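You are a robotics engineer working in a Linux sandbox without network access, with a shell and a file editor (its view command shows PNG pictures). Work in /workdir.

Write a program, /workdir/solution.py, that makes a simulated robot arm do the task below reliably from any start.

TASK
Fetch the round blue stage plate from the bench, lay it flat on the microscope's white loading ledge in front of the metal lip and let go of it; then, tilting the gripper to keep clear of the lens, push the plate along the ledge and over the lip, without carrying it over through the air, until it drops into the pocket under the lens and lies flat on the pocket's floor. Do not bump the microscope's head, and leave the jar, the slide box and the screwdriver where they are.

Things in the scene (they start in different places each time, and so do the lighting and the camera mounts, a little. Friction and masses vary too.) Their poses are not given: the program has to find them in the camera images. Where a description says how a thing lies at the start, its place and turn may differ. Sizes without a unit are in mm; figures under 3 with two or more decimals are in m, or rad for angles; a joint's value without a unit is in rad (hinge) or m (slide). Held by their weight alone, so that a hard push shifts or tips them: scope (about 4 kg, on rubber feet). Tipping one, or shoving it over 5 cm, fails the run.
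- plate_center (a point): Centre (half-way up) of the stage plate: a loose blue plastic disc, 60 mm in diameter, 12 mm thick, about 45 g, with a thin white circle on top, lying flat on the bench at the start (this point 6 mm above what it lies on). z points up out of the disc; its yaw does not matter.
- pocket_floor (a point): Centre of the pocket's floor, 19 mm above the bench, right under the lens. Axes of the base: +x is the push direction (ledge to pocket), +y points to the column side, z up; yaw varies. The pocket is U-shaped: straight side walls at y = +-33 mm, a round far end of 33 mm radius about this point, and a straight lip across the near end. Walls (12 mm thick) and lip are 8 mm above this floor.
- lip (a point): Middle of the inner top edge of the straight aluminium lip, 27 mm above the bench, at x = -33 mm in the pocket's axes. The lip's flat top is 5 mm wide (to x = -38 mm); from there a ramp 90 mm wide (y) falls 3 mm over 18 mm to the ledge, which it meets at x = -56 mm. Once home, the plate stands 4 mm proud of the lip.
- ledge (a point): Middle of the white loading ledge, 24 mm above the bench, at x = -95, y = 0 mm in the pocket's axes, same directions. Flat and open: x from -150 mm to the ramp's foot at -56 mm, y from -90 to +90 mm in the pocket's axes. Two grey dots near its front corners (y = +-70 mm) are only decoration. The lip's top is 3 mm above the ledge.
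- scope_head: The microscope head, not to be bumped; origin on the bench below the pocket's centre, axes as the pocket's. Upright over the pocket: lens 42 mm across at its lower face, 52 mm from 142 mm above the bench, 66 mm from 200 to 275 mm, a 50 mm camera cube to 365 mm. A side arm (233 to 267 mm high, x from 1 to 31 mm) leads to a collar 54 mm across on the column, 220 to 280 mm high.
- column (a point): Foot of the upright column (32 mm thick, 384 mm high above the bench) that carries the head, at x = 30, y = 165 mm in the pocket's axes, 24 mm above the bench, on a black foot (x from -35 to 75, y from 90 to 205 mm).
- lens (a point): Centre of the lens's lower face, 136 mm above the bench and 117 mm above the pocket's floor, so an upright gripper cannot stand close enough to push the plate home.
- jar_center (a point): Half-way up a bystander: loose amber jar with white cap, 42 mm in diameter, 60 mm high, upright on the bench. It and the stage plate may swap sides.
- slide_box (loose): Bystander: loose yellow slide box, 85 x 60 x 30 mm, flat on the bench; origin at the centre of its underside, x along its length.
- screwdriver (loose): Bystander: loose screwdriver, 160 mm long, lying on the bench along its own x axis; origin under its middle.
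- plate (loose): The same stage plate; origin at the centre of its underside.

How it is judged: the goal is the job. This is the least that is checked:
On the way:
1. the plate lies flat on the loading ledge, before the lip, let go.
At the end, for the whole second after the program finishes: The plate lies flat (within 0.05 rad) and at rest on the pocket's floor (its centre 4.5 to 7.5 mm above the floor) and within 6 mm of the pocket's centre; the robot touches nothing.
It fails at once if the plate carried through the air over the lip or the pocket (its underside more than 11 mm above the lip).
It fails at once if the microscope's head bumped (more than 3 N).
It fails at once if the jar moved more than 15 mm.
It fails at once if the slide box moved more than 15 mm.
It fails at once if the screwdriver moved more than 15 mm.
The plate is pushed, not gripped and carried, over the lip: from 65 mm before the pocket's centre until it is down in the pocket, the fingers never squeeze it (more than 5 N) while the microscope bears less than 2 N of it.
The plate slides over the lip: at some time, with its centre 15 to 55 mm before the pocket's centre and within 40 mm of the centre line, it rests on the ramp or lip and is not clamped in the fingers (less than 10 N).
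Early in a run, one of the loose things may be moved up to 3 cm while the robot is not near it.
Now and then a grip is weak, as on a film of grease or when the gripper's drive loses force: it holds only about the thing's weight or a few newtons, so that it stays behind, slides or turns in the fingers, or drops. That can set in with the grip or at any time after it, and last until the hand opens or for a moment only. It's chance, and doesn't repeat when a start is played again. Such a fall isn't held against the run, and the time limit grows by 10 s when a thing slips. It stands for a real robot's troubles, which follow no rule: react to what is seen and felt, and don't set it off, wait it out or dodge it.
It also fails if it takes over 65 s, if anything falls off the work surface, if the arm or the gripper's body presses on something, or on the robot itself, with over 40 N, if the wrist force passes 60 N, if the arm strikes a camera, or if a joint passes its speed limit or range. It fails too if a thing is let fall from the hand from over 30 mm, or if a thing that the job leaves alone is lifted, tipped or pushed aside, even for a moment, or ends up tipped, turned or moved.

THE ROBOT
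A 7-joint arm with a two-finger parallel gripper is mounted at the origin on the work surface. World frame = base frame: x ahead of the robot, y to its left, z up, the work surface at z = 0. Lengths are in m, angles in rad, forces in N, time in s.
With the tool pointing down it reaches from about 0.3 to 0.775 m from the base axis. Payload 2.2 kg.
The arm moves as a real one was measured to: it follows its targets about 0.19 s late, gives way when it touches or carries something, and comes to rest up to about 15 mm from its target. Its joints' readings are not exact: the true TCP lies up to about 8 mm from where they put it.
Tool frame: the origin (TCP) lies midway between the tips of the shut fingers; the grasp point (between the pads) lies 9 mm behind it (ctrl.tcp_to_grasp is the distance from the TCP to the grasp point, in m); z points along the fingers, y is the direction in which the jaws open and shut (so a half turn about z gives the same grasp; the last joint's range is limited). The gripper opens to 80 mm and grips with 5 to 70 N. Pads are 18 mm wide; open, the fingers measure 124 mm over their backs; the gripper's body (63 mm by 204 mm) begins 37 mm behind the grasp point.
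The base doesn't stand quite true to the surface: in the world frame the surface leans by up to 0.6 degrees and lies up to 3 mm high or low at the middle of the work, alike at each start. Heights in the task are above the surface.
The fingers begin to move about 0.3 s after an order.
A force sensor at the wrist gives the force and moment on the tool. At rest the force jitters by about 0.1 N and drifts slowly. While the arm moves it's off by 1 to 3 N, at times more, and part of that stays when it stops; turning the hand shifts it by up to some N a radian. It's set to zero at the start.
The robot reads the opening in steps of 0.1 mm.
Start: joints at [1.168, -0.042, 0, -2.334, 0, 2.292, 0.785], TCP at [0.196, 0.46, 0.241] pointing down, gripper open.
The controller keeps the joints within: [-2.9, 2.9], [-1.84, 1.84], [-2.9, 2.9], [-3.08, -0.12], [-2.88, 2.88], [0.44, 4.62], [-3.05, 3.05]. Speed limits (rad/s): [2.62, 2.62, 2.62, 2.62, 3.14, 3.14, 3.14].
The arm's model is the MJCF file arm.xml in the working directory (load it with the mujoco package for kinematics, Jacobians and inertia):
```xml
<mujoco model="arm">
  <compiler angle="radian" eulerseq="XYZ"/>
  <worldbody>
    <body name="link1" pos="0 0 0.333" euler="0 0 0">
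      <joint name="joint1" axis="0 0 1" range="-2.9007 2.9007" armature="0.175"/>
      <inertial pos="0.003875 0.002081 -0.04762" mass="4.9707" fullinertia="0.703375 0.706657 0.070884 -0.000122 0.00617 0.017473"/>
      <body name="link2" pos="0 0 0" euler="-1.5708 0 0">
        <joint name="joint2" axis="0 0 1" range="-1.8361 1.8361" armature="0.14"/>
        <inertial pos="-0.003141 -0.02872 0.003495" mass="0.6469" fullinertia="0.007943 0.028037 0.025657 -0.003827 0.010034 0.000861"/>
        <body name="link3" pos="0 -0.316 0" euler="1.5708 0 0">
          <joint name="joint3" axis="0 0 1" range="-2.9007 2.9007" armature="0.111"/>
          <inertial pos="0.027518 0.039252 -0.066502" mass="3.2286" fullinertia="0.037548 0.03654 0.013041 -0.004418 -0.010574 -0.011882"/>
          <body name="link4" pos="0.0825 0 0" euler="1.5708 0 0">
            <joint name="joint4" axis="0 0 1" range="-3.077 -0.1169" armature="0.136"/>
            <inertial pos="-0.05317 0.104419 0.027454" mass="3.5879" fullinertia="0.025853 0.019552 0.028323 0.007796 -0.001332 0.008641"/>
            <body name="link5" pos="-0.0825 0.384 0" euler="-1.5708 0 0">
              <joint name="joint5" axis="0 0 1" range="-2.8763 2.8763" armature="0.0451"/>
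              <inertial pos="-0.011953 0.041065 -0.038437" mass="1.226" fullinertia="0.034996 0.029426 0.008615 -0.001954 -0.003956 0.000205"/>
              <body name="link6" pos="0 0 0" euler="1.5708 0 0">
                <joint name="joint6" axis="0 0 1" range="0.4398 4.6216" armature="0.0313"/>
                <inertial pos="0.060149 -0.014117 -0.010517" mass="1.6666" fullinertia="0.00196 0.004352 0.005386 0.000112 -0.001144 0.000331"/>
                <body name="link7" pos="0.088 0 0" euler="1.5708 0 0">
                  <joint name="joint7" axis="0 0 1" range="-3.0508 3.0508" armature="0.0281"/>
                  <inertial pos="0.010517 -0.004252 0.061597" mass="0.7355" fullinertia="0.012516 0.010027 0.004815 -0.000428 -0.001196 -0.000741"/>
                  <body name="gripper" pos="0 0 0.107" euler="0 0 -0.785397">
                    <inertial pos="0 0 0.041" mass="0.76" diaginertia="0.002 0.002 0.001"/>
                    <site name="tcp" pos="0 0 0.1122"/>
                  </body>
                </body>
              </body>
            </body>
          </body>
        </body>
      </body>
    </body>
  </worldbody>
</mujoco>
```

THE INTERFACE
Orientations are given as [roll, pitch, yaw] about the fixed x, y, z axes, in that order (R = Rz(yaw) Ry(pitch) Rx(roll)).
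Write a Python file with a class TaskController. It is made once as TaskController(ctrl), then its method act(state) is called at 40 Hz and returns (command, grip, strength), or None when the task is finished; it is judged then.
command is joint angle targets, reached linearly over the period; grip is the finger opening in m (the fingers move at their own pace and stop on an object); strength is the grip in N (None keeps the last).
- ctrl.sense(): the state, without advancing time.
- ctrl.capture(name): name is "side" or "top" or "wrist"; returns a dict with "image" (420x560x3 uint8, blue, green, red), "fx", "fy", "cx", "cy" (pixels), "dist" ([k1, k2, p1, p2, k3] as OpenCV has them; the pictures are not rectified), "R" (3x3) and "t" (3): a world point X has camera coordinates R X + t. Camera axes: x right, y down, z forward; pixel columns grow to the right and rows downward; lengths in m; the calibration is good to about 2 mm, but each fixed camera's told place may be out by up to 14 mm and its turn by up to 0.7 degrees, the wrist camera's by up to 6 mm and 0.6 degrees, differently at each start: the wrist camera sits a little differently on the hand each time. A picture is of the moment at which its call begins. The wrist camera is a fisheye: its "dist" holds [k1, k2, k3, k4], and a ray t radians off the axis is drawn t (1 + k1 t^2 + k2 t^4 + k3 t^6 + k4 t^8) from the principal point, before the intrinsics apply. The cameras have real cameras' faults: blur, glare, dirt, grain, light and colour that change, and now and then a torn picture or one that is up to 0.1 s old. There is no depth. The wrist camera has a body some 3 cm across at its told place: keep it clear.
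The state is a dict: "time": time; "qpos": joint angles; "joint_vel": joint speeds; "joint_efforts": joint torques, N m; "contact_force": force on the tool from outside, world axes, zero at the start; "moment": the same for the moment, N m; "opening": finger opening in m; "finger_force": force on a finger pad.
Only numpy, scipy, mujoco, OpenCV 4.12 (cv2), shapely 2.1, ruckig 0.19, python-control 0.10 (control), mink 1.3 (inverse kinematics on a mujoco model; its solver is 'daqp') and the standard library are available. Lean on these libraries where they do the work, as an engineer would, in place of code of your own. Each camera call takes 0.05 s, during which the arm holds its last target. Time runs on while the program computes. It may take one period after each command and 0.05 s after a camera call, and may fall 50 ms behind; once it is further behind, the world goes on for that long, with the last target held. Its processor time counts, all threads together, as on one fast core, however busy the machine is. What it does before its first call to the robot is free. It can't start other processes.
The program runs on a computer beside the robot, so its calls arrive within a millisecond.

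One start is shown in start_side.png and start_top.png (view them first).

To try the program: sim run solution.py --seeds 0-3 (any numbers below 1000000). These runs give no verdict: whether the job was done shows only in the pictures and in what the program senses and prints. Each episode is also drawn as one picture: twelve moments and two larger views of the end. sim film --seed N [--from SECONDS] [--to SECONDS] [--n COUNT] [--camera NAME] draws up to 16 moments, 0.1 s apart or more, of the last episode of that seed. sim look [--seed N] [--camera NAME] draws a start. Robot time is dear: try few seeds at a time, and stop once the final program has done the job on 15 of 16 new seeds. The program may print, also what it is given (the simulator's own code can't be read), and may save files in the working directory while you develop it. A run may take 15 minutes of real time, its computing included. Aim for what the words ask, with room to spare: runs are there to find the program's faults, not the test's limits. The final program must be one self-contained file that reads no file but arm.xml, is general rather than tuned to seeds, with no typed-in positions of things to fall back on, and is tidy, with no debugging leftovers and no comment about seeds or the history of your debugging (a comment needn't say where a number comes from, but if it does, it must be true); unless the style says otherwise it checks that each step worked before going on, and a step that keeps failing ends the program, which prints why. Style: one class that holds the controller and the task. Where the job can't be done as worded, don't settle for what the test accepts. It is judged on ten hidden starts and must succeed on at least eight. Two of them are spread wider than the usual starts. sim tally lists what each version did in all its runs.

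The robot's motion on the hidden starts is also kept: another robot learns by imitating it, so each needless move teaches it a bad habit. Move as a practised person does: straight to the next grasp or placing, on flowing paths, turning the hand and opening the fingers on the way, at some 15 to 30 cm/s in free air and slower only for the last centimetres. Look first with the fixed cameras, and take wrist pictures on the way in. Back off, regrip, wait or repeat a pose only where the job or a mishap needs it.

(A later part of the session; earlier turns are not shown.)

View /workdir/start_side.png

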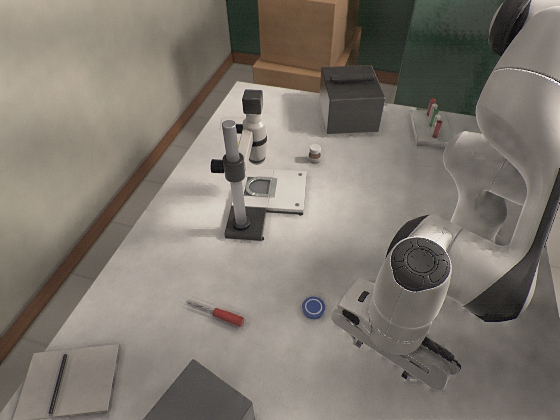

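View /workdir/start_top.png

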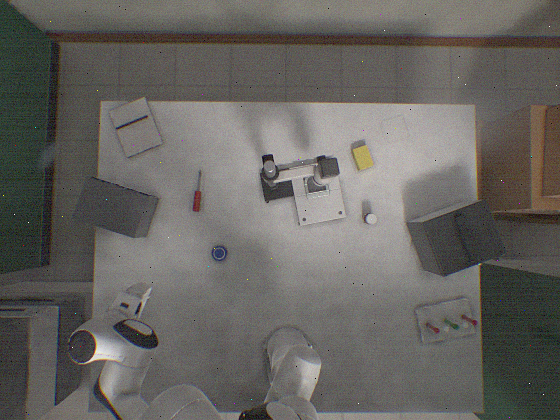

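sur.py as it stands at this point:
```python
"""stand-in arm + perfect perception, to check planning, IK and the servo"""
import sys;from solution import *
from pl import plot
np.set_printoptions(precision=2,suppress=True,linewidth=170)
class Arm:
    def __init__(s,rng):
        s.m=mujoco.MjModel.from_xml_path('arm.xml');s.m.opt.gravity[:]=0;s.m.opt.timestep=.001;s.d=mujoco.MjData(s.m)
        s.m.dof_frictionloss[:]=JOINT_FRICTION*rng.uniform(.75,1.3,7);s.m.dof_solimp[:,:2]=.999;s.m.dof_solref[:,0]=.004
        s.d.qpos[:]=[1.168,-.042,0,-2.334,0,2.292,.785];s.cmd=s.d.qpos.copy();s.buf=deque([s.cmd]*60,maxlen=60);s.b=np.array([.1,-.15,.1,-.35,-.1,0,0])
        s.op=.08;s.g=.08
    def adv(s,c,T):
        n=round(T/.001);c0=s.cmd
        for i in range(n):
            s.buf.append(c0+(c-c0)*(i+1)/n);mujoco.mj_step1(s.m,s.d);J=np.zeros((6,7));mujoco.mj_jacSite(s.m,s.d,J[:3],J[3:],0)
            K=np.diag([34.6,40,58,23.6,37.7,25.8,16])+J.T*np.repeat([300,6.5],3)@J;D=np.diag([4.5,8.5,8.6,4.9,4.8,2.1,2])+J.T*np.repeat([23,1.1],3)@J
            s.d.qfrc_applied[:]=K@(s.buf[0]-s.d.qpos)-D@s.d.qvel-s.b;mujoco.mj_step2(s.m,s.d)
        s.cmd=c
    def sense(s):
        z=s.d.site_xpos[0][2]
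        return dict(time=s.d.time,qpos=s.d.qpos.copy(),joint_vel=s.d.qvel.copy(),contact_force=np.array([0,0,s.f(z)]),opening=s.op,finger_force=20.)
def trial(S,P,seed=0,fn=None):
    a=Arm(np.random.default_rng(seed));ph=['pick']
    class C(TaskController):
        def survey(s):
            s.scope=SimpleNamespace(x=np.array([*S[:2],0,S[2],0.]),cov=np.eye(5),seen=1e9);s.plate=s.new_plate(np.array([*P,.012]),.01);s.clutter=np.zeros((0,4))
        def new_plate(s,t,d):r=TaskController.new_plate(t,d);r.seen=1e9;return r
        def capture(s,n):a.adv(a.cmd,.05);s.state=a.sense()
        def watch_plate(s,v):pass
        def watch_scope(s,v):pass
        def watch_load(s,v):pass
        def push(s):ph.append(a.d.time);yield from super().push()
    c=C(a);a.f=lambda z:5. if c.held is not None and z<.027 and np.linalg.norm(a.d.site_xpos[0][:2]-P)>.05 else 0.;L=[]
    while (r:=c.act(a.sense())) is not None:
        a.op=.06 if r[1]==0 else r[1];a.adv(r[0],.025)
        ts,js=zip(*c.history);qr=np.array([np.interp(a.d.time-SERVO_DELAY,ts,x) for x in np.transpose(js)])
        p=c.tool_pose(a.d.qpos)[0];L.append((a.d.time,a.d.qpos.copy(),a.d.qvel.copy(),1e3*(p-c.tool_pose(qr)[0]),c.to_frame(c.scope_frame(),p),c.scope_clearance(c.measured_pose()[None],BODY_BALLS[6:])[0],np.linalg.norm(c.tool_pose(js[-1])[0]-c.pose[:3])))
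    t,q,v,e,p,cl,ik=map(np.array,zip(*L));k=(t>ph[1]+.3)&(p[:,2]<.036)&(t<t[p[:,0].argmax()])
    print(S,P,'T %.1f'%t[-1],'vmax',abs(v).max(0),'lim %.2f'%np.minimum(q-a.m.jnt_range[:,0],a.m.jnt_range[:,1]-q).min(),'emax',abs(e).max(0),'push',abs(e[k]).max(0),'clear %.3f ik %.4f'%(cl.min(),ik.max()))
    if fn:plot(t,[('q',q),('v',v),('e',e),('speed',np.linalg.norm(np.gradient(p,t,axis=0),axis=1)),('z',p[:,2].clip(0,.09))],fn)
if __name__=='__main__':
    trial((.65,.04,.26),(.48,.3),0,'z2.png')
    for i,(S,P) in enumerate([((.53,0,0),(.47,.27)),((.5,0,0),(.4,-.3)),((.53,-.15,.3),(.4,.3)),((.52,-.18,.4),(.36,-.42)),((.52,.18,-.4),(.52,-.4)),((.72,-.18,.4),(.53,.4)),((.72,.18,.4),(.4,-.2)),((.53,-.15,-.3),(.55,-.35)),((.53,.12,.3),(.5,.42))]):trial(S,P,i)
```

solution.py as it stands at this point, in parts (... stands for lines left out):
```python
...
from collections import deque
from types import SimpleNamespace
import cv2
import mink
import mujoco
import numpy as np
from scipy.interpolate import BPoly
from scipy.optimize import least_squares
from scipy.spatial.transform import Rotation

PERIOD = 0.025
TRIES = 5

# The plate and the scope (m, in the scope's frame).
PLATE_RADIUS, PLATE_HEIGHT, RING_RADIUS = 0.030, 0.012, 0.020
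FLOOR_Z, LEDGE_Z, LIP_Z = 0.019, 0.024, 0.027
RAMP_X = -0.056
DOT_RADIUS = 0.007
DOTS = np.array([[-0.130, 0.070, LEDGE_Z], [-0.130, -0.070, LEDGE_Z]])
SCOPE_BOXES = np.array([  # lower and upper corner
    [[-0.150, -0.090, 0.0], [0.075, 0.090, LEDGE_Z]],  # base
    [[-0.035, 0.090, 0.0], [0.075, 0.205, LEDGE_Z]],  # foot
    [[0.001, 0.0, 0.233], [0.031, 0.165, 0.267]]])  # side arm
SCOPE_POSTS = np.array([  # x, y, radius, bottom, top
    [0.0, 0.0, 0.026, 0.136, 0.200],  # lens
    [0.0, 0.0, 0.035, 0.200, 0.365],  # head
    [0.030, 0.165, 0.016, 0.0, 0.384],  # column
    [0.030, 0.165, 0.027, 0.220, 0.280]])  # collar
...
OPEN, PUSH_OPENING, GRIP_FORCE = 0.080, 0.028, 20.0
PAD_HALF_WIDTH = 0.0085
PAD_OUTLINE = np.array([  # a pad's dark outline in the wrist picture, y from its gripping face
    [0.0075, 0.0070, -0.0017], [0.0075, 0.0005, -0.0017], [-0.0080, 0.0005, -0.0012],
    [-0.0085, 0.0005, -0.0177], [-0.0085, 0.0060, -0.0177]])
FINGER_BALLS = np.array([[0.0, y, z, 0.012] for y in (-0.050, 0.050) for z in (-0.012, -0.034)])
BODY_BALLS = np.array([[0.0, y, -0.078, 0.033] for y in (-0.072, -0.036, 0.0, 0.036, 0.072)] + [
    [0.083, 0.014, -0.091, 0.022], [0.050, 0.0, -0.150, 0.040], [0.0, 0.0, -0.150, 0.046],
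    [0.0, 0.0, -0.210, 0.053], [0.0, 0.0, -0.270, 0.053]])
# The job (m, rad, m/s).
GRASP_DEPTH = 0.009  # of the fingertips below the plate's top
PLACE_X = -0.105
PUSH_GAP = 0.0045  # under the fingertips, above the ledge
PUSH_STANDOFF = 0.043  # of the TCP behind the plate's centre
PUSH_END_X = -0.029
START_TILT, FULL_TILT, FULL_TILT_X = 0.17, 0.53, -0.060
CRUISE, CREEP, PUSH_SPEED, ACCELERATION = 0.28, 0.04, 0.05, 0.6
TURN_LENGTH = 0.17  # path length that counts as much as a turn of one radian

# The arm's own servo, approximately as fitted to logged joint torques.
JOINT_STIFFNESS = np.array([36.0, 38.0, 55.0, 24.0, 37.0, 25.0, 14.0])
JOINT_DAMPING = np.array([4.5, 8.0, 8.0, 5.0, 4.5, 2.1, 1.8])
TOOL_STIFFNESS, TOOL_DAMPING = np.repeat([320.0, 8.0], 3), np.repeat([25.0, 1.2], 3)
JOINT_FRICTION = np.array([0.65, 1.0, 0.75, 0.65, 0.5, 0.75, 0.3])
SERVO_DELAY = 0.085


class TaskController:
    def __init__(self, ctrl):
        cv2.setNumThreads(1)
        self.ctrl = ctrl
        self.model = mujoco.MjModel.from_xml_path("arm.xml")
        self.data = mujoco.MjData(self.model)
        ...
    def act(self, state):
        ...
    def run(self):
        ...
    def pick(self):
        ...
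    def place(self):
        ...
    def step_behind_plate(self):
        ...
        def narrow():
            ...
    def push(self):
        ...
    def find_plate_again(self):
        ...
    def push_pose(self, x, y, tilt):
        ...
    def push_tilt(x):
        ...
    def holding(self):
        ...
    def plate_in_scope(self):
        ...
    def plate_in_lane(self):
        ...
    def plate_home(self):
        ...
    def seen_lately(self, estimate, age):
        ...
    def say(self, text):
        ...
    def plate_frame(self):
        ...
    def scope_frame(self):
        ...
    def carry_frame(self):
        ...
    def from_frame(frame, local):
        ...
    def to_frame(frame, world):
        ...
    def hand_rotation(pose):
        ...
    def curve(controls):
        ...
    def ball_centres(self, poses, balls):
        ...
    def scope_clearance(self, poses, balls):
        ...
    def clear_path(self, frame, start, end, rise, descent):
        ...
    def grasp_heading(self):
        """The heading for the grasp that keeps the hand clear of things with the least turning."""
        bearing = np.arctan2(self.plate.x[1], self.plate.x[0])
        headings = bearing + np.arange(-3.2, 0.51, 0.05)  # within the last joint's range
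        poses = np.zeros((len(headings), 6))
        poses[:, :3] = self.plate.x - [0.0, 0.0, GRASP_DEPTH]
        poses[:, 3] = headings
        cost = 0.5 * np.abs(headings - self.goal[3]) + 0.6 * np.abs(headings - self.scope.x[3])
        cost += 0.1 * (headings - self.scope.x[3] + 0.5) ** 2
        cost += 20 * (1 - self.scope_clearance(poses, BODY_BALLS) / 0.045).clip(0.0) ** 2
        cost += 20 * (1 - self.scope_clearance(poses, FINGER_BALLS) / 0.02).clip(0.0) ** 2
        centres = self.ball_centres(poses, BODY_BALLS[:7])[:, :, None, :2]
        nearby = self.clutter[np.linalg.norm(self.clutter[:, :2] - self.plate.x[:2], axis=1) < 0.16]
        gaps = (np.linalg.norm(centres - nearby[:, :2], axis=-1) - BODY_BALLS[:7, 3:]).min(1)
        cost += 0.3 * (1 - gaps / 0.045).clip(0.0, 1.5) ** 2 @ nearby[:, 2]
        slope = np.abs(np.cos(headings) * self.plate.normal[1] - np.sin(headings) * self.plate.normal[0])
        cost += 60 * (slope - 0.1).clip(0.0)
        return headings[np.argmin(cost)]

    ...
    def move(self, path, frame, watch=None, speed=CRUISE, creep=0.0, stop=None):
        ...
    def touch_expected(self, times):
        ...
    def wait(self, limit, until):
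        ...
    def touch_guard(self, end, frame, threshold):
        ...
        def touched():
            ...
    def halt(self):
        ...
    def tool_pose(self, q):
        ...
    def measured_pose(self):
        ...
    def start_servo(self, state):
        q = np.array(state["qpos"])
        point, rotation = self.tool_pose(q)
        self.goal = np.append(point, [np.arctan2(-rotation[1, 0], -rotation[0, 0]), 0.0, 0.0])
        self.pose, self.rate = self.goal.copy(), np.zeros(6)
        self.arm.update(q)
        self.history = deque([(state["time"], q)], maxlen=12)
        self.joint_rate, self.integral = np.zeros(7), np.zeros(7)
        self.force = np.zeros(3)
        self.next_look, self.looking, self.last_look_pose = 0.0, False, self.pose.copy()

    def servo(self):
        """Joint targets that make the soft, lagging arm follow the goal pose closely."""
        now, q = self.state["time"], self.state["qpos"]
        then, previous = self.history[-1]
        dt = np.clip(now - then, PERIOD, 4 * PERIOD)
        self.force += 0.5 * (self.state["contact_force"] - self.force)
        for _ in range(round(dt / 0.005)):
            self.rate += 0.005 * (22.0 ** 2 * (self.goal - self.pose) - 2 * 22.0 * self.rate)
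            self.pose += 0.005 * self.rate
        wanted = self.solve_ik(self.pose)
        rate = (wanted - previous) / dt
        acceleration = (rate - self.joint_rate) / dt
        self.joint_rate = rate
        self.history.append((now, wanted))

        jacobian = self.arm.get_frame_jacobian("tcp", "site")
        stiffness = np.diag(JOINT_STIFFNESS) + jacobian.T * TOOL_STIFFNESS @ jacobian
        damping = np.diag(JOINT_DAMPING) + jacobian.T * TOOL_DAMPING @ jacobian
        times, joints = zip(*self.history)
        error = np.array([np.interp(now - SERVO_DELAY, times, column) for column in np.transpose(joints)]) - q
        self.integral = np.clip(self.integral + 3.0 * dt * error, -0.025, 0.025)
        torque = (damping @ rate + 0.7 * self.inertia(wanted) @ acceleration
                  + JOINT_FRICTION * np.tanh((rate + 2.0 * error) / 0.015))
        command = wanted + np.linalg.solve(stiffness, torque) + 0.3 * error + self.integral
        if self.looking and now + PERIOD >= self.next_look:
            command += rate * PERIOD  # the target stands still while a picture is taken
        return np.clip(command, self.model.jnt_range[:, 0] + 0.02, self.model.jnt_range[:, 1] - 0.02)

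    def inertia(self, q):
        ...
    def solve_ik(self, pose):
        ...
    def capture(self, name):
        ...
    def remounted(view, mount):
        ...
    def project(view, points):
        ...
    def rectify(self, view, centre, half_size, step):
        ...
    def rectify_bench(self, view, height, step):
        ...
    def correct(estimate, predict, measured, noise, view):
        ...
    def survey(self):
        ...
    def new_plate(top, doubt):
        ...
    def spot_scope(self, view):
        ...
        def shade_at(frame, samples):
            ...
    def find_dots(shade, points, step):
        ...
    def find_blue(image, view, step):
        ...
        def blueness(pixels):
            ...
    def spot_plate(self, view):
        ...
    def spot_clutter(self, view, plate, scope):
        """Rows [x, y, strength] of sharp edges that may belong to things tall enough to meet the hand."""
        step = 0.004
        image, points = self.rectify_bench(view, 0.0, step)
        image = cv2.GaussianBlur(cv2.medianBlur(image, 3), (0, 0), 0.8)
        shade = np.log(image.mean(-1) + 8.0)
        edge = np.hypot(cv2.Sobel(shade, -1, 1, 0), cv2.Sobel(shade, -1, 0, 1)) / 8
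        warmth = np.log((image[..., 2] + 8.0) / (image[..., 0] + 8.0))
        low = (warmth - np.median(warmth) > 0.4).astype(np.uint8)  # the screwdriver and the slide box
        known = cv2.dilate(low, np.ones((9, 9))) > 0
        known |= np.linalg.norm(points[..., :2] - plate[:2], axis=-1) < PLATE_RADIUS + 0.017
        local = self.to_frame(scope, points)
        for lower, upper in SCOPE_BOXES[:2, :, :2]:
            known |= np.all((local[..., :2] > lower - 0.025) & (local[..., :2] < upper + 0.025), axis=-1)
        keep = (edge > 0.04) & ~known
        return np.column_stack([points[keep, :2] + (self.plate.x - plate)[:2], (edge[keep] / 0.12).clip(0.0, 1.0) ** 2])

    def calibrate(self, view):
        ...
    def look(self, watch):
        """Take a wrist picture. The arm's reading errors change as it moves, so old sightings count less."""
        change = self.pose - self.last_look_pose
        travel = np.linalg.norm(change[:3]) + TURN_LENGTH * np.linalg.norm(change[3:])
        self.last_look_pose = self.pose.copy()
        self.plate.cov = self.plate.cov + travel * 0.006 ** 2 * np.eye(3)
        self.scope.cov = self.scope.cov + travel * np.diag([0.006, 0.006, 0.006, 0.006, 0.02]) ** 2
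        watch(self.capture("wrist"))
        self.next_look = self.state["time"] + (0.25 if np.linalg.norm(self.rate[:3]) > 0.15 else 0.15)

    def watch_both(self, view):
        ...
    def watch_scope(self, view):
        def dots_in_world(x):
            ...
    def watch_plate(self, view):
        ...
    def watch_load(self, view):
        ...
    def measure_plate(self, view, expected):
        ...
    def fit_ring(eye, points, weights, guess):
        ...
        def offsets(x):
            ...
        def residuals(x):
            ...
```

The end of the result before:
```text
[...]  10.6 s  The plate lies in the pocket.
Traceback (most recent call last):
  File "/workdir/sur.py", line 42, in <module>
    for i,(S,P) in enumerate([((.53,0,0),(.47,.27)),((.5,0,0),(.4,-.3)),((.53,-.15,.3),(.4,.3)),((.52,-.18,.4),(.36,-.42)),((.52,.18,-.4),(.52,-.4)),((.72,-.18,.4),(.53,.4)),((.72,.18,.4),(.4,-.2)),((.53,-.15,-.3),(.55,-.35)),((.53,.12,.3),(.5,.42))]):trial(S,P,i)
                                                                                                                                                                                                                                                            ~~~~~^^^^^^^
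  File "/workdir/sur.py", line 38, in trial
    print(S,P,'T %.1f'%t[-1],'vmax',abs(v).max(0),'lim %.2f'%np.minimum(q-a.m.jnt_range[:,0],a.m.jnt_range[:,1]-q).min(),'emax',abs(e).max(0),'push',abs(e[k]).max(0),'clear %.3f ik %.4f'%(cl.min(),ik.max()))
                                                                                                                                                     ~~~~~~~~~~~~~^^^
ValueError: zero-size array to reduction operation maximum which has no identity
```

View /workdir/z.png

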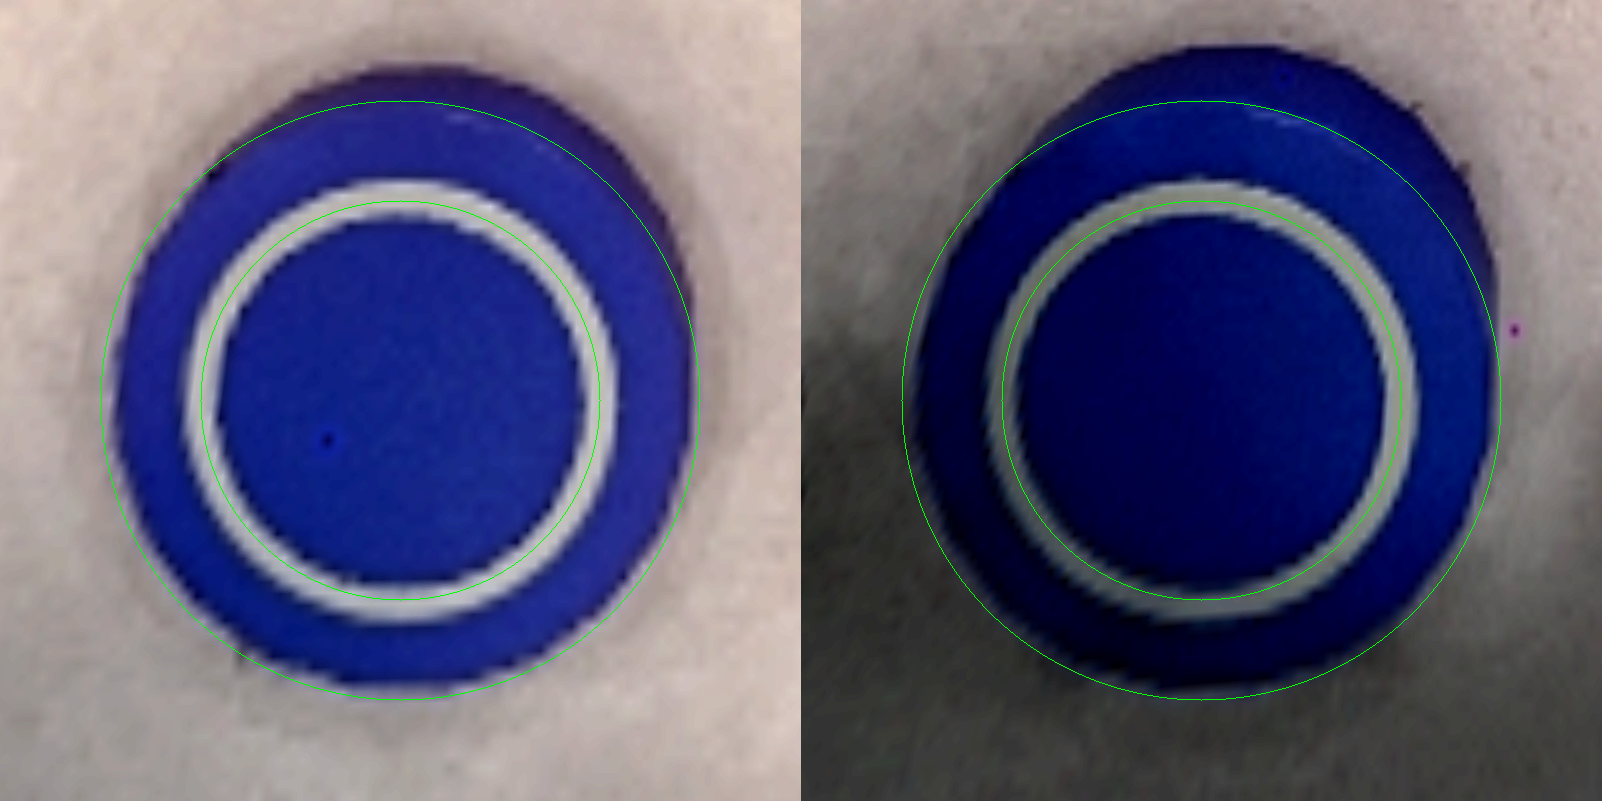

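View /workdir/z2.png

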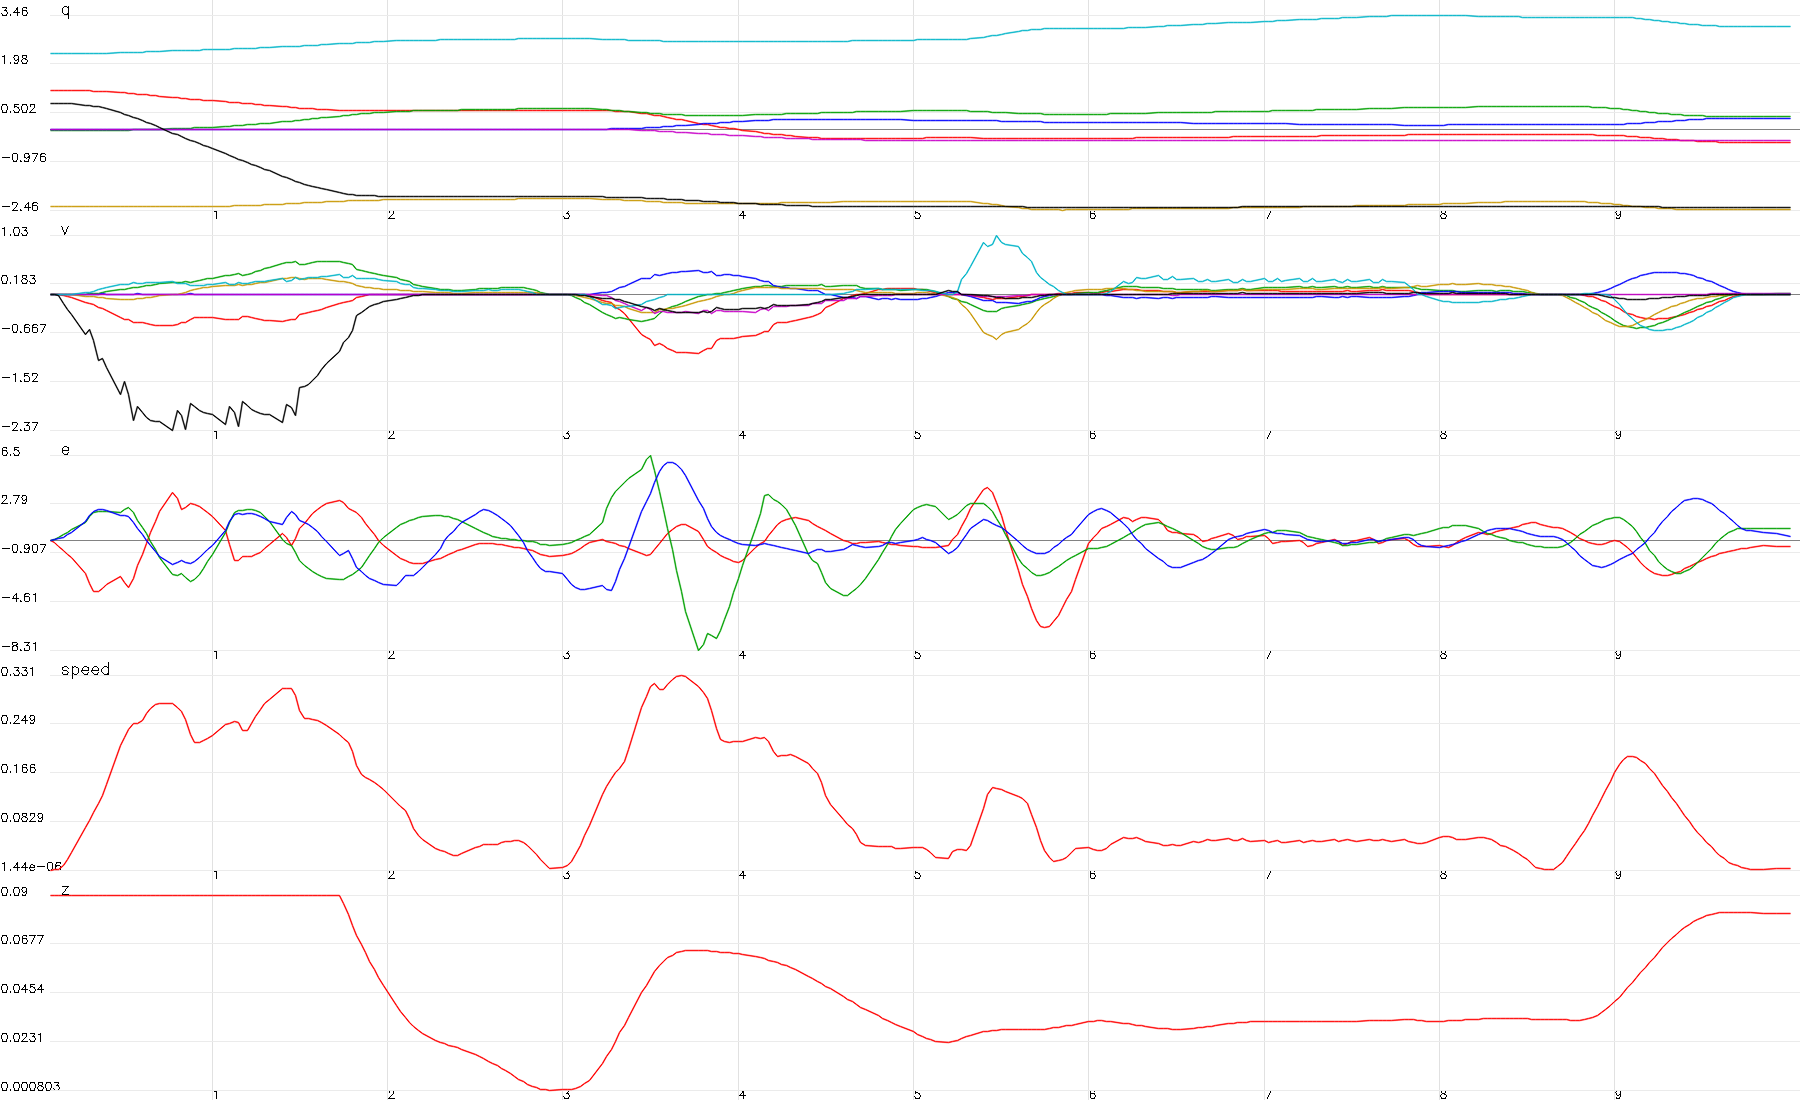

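```bash
cd /workdir; python - <<'E'
s=open('solution.py').read()
s=s.replace("0.030, 0.012, 0.020","0.030, 0.012, 0.0205").replace("TURN_LENGTH = 0.17","TURN_LENGTH = 0.19").replace("CRUISE, CREEP, PUSH_SPEED, ACCELERATION = 0.28, 0.04, 0.05, 0.6","CRUISE, CREEP, PUSH_SPEED, ACCELERATION = 0.26, 0.035, 0.05, 0.5")
s=s.replace("SERVO_DELAY = 0.085\n","SERVO_DELAY = 0.085\nPOSITION_GAIN, INTEGRAL_GAIN, RATE_GAIN = 0.3, 3.0, 0.0  # of the loop closed round it\n")
s=s.replace("""        self.integral = np.clip(self.integral + 3.0 * dt * error, -0.025, 0.025)
        torque = (damping @ rate + 0.7 * self.inertia(wanted) @ acceleration
""","""        change, self.error = (error - self.error) / dt, error
        self.integral = np.clip(self.integral + INTEGRAL_GAIN * dt * error, -0.025, 0.025)
        torque = (damping @ rate + self.inertia(wanted) @ (acceleration + RATE_GAIN * change)
""").replace("+ 0.3 * error +","+ POSITION_GAIN * error +").replace("self.joint_rate, self.integral = np.zeros(7), np.zeros(7)","self.joint_rate, self.error, self.integral = np.zeros((3, 7))")
s=s.replace("travel * 0.006 ** 2 * np.eye(3)","travel * 0.008 ** 2 * np.eye(3)").replace("[0.006, 0.006, 0.006, 0.006, 0.02]","[0.008, 0.008, 0.008, 0.006, 0.02]")
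# clutter: low things matter to the fingers
s=s.replace("""        centres = self.ball_centres(poses, BODY_BALLS[:7])[:, :, None, :2]
        nearby = self.clutter[np.linalg.norm(self.clutter[:, :2] - self.plate.x[:2], axis=1) < 0.16]
        gaps = (np.linalg.norm(centres - nearby[:, :2], axis=-1) - BODY_BALLS[:7, 3:]).min(1)
        cost += 0.3 * (1 - gaps / 0.045).clip(0.0, 1.5) ** 2 @ nearby[:, 2]
""","""        nearby = self.clutter[np.linalg.norm(self.clutter[:, :2] - self.plate.x[:2], axis=1) < 0.16]
        for balls, weights in ((FINGER_BALLS, nearby[:, 2]), (BODY_BALLS[:7], nearby[:, 2] * nearby[:, 3])):
            centres = self.ball_centres(poses, balls)[:, :, None, :2]
            gaps = (np.linalg.norm(centres - nearby[:, :2], axis=-1) - balls[:, 3:]).min(1)
            cost += 0.3 * (1 - gaps / 0.045).clip(0.0, 1.5) ** 2 @ weights
""")
s=s.replace('''"""Rows [x, y, strength] of sharp edges that may belong to things tall enough to meet the hand."""''','''"""Rows [x, y, strength, tall] of the sharp edges of things other than the plate and the scope."""''')
s=s.replace("""        known = cv2.dilate(low, np.ones((9, 9))) > 0
        known |= np""","""        tall = cv2.dilate(low, np.ones((9, 9))) == 0
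        known = np""")
s=s.replace("""        return np.column_stack([points[keep, :2] + (self.plate.x - plate)[:2], (edge[keep] / 0.12).clip(0.0, 1.0) ** 2])""","""        strength = (edge[keep] / 0.12).clip(0.0, 1.0) ** 2
        return np.column_stack([points[keep, :2] + (self.plate.x - plate)[:2], strength, tall[keep]])""")
open('solution.py','w').write(s)
s=open('sur.py').read()
s=s.replace("(t<t[p[:,0].argmax()])","(t<t[(p[:,0]*(t>ph[1])-(t<=ph[1])).argmax()])").replace("    print(S,P,'T","    if quiet:return np.r_[e.std(0),abs(e).max(),abs(e[k]).max(0)]\n    print(S,P,'T").replace("fn=None","fn=None,quiet=False").replace("        def push(s)","        def say(s,t):pass\n        def push(s)")
open('sur.py','w').write(s)
E
cat > tune.py <<'E'
import solution,sur,itertools,numpy as np
from multiprocessing import Pool
def f(a):
    solution.POSITION_GAIN,solution.INTEGRAL_GAIN,solution.RATE_GAIN,solution.SERVO_DELAY=a;sur.SERVO_DELAY=a[3]
    return np.mean([sur.trial(S,P,i,quiet=True) for i,(S,P) in enumerate([((.65,.04,.26),(.48,.3)),((.55,-.1,.2),(.4,-.35)),((.6,.1,-.2),(.5,.35))])],0)
A=list(itertools.product((0,.3,.7),(1.5,3),(0,3,6),(.085,.1)))
with Pool(4) as p:
    for a,r in zip(A,p.map(f,A)):print(a,r)
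E
OMP_NUM_THREADS=1 python tune.py; python sur.py
```

```text
(0, 1.5, 0, 0.085) [1.19 1.19 1.14 5.47 1.49 1.12 1.83]
(0, 1.5, 0, 0.1) [1.23 1.13 0.87 5.79 1.92 1.16 1.66]
(0, 1.5, 3, 0.085) [1.07 1.1  1.04 5.19 1.29 0.99 1.43]
(0, 1.5, 3, 0.1) [1.16 1.05 0.75 5.42 1.64 1.02 1.37]
(0, 1.5, 6, 0.085) [1.   1.06 0.98 4.96 1.2  0.86 1.2 ]
(0, 1.5, 6, 0.1) [1.11 1.01 0.69 5.07 1.43 0.89 1.19]
(0, 3, 0, 0.085) [1.32 1.29 1.24 5.67 2.   1.33 2.4 ]
(0, 3, 0, 0.1) [1.25 1.18 1.04 6.01 2.73 1.41 2.09]
(0, 3, 3, 0.085) [1.13 1.05 1.02 4.82 1.84 1.13 1.93]
(0, 3, 3, 0.1) [1.12 1.   0.83 5.55 2.37 1.21 1.75]
(0, 3, 6, 0.085) [1.   0.96 0.91 4.49 1.66 0.98 1.69]
(0, 3, 6, 0.1) [1.05 0.93 0.73 5.17 2.08 1.03 1.49]
(0.3, 1.5, 0, 0.085) [1.03 1.06 1.   4.99 1.32 0.97 1.46]
(0.3, 1.5, 0, 0.1) [1.03 0.99 0.78 5.3  1.75 0.95 1.31]
(0.3, 1.5, 3, 0.085) [0.93 0.97 0.9  4.6  1.15 0.9  1.24]
(0.3, 1.5, 3, 0.1) [0.97 0.93 0.68 5.   1.49 0.86 1.18]
(0.3, 1.5, 6, 0.085) [0.86 0.93 0.84 4.41 1.02 0.8  1.05]
(0.3, 1.5, 6, 0.1) [0.93 0.9  0.62 4.63 1.29 0.79 1.02]
(0.3, 3, 0, 0.085) [1.11 1.14 1.06 5.49 1.7  1.06 1.97]
(0.3, 3, 0, 0.1) [1.03 1.04 0.88 5.52 2.27 0.98 1.55]
(0.3, 3, 3, 0.085) [0.96 0.95 0.88 4.63 1.51 1.02 1.52]
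(0.3, 3, 3, 0.1) [0.93 0.9  0.72 5.12 1.95 1.06 1.35]
(0.3, 3, 6, 0.085) [0.86 0.86 0.78 4.13 1.35 0.95 1.3 ]
(0.3, 3, 6, 0.1) [0.87 0.84 0.63 4.82 1.73 0.96 1.19]
(0.7, 1.5, 0, 0.085) [0.9  1.02 0.9  4.85 1.07 0.9  1.04]
(0.7, 1.5, 0, 0.1) [0.87 0.92 0.73 4.91 1.15 0.84 0.96]
(0.7, 1.5, 3, 0.085) [0.8  0.91 0.79 4.12 0.97 0.81 0.92]
(0.7, 1.5, 3, 0.1) [0.82 0.85 0.62 4.6  1.12 0.77 0.89]
(0.7, 1.5, 6, 0.085) [0.74 0.86 0.73 4.01 0.86 0.78 0.88]
(0.7, 1.5, 6, 0.1) [0.79 0.83 0.56 4.22 1.13 0.74 0.87]
(0.7, 3, 0, 0.085) [0.99 1.24 0.96 5.71 1.24 0.97 1.49]
(0.7, 3, 0, 0.1) [0.89 1.   0.8  5.31 1.48 0.86 1.3 ]
(0.7, 3, 3, 0.085) [0.83 0.9  0.79 4.54 1.13 0.78 1.2 ]
(0.7, 3, 3, 0.1) [0.78 0.84 0.64 4.83 1.26 0.73 1.11]
(0.7, 3, 6, 0.085) [0.75 0.82 0.69 3.94 1.15 0.78 1.03]
(0.7, 3, 6, 0.1) [0.74 0.81 0.57 4.45 1.38 0.73 0.98]
(0.65, 0.04, 0.26) (0.48, 0.3) T 10.8 vmax [0.89 0.54 0.37 0.7  0.33 0.91 1.99] lim 0.63 emax [4.16 4.06 3.4 ] push [1.77 1.23 1.77] clear 0.018 ik 0.0000
(0.53, 0, 0) (0.47, 0.27) T 10.5 vmax [0.56 0.64 0.03 0.65 0.   0.92 1.79] lim 0.22 emax [4.45 4.46 3.04] push [2.03 0.83 1.21] clear 0.017 ik 0.0000
(0.5, 0, 0) (0.4, -0.3) T 12.2 vmax [0.94 0.74 0.03 0.71 0.   0.92 1.6 ] lim 0.06 emax [4.62 9.35 4.55] push [0.99 0.47 3.42] clear 0.017 ik 0.0000
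(0.53, -0.15, 0.3) (0.4, 0.3) T 11.5 vmax [2.07 0.57 1.25 0.69 0.66 0.88 1.89] lim 0.27 emax [3.91 5.   2.85] push [2.24 0.72 0.79] clear 0.017 ik 0.0000
(0.52, -0.18, 0.4) (0.36, -0.42) T 12.4 vmax [4.65 1.12 5.7  1.64 8.51 3.33 6.64] lim 0.03 emax [39.   22.95 43.47] push [2.42 1.72 0.98] clear 0.018 ik 0.0463
(0.52, 0.18, -0.4) (0.52, -0.4) T 14.0 vmax [1.51 0.68 0.79 0.98 0.51 0.69 1.3 ] lim 0.22 emax [4.03 7.33 3.5 ] push [1.99 0.89 0.99] clear 0.017 ik 0.0000
(0.72, -0.18, 0.4) (0.53, 0.4) T 12.1 vmax [1.07 0.61 0.48 0.81 0.46 0.73 1.93] lim 0.40 emax [4.39 4.52 3.69] push [1.14 1.23 2.42] clear 0.018 ik 0.0000
(0.72, 0.18, 0.4) (0.4, -0.2) T 12.2 vmax [0.85 0.71 0.23 0.82 0.18 0.95 1.67] lim 0.14 emax [3.57 7.79 3.06] push [0.81 1.43 1.6 ] clear 0.018 ik 0.0000
(0.53, -0.15, -0.3) (0.55, -0.35) T 12.9 vmax [ 5.08  3.47  5.66  6.3  11.61 12.54  8.98] lim 0.02 emax [192.11 226.   210.02] push [0.92 0.96 2.16] clear 0.018 ik 0.0540
(0.53, 0.12, 0.3) (0.5, 0.42) T 11.0 vmax [0.9  0.73 0.29 1.11 0.15 0.92 1.54] lim 0.27 emax [5.38 2.83 3.46] push [0.91 0.8  3.04] clear 0.017 ik 0.0000
```

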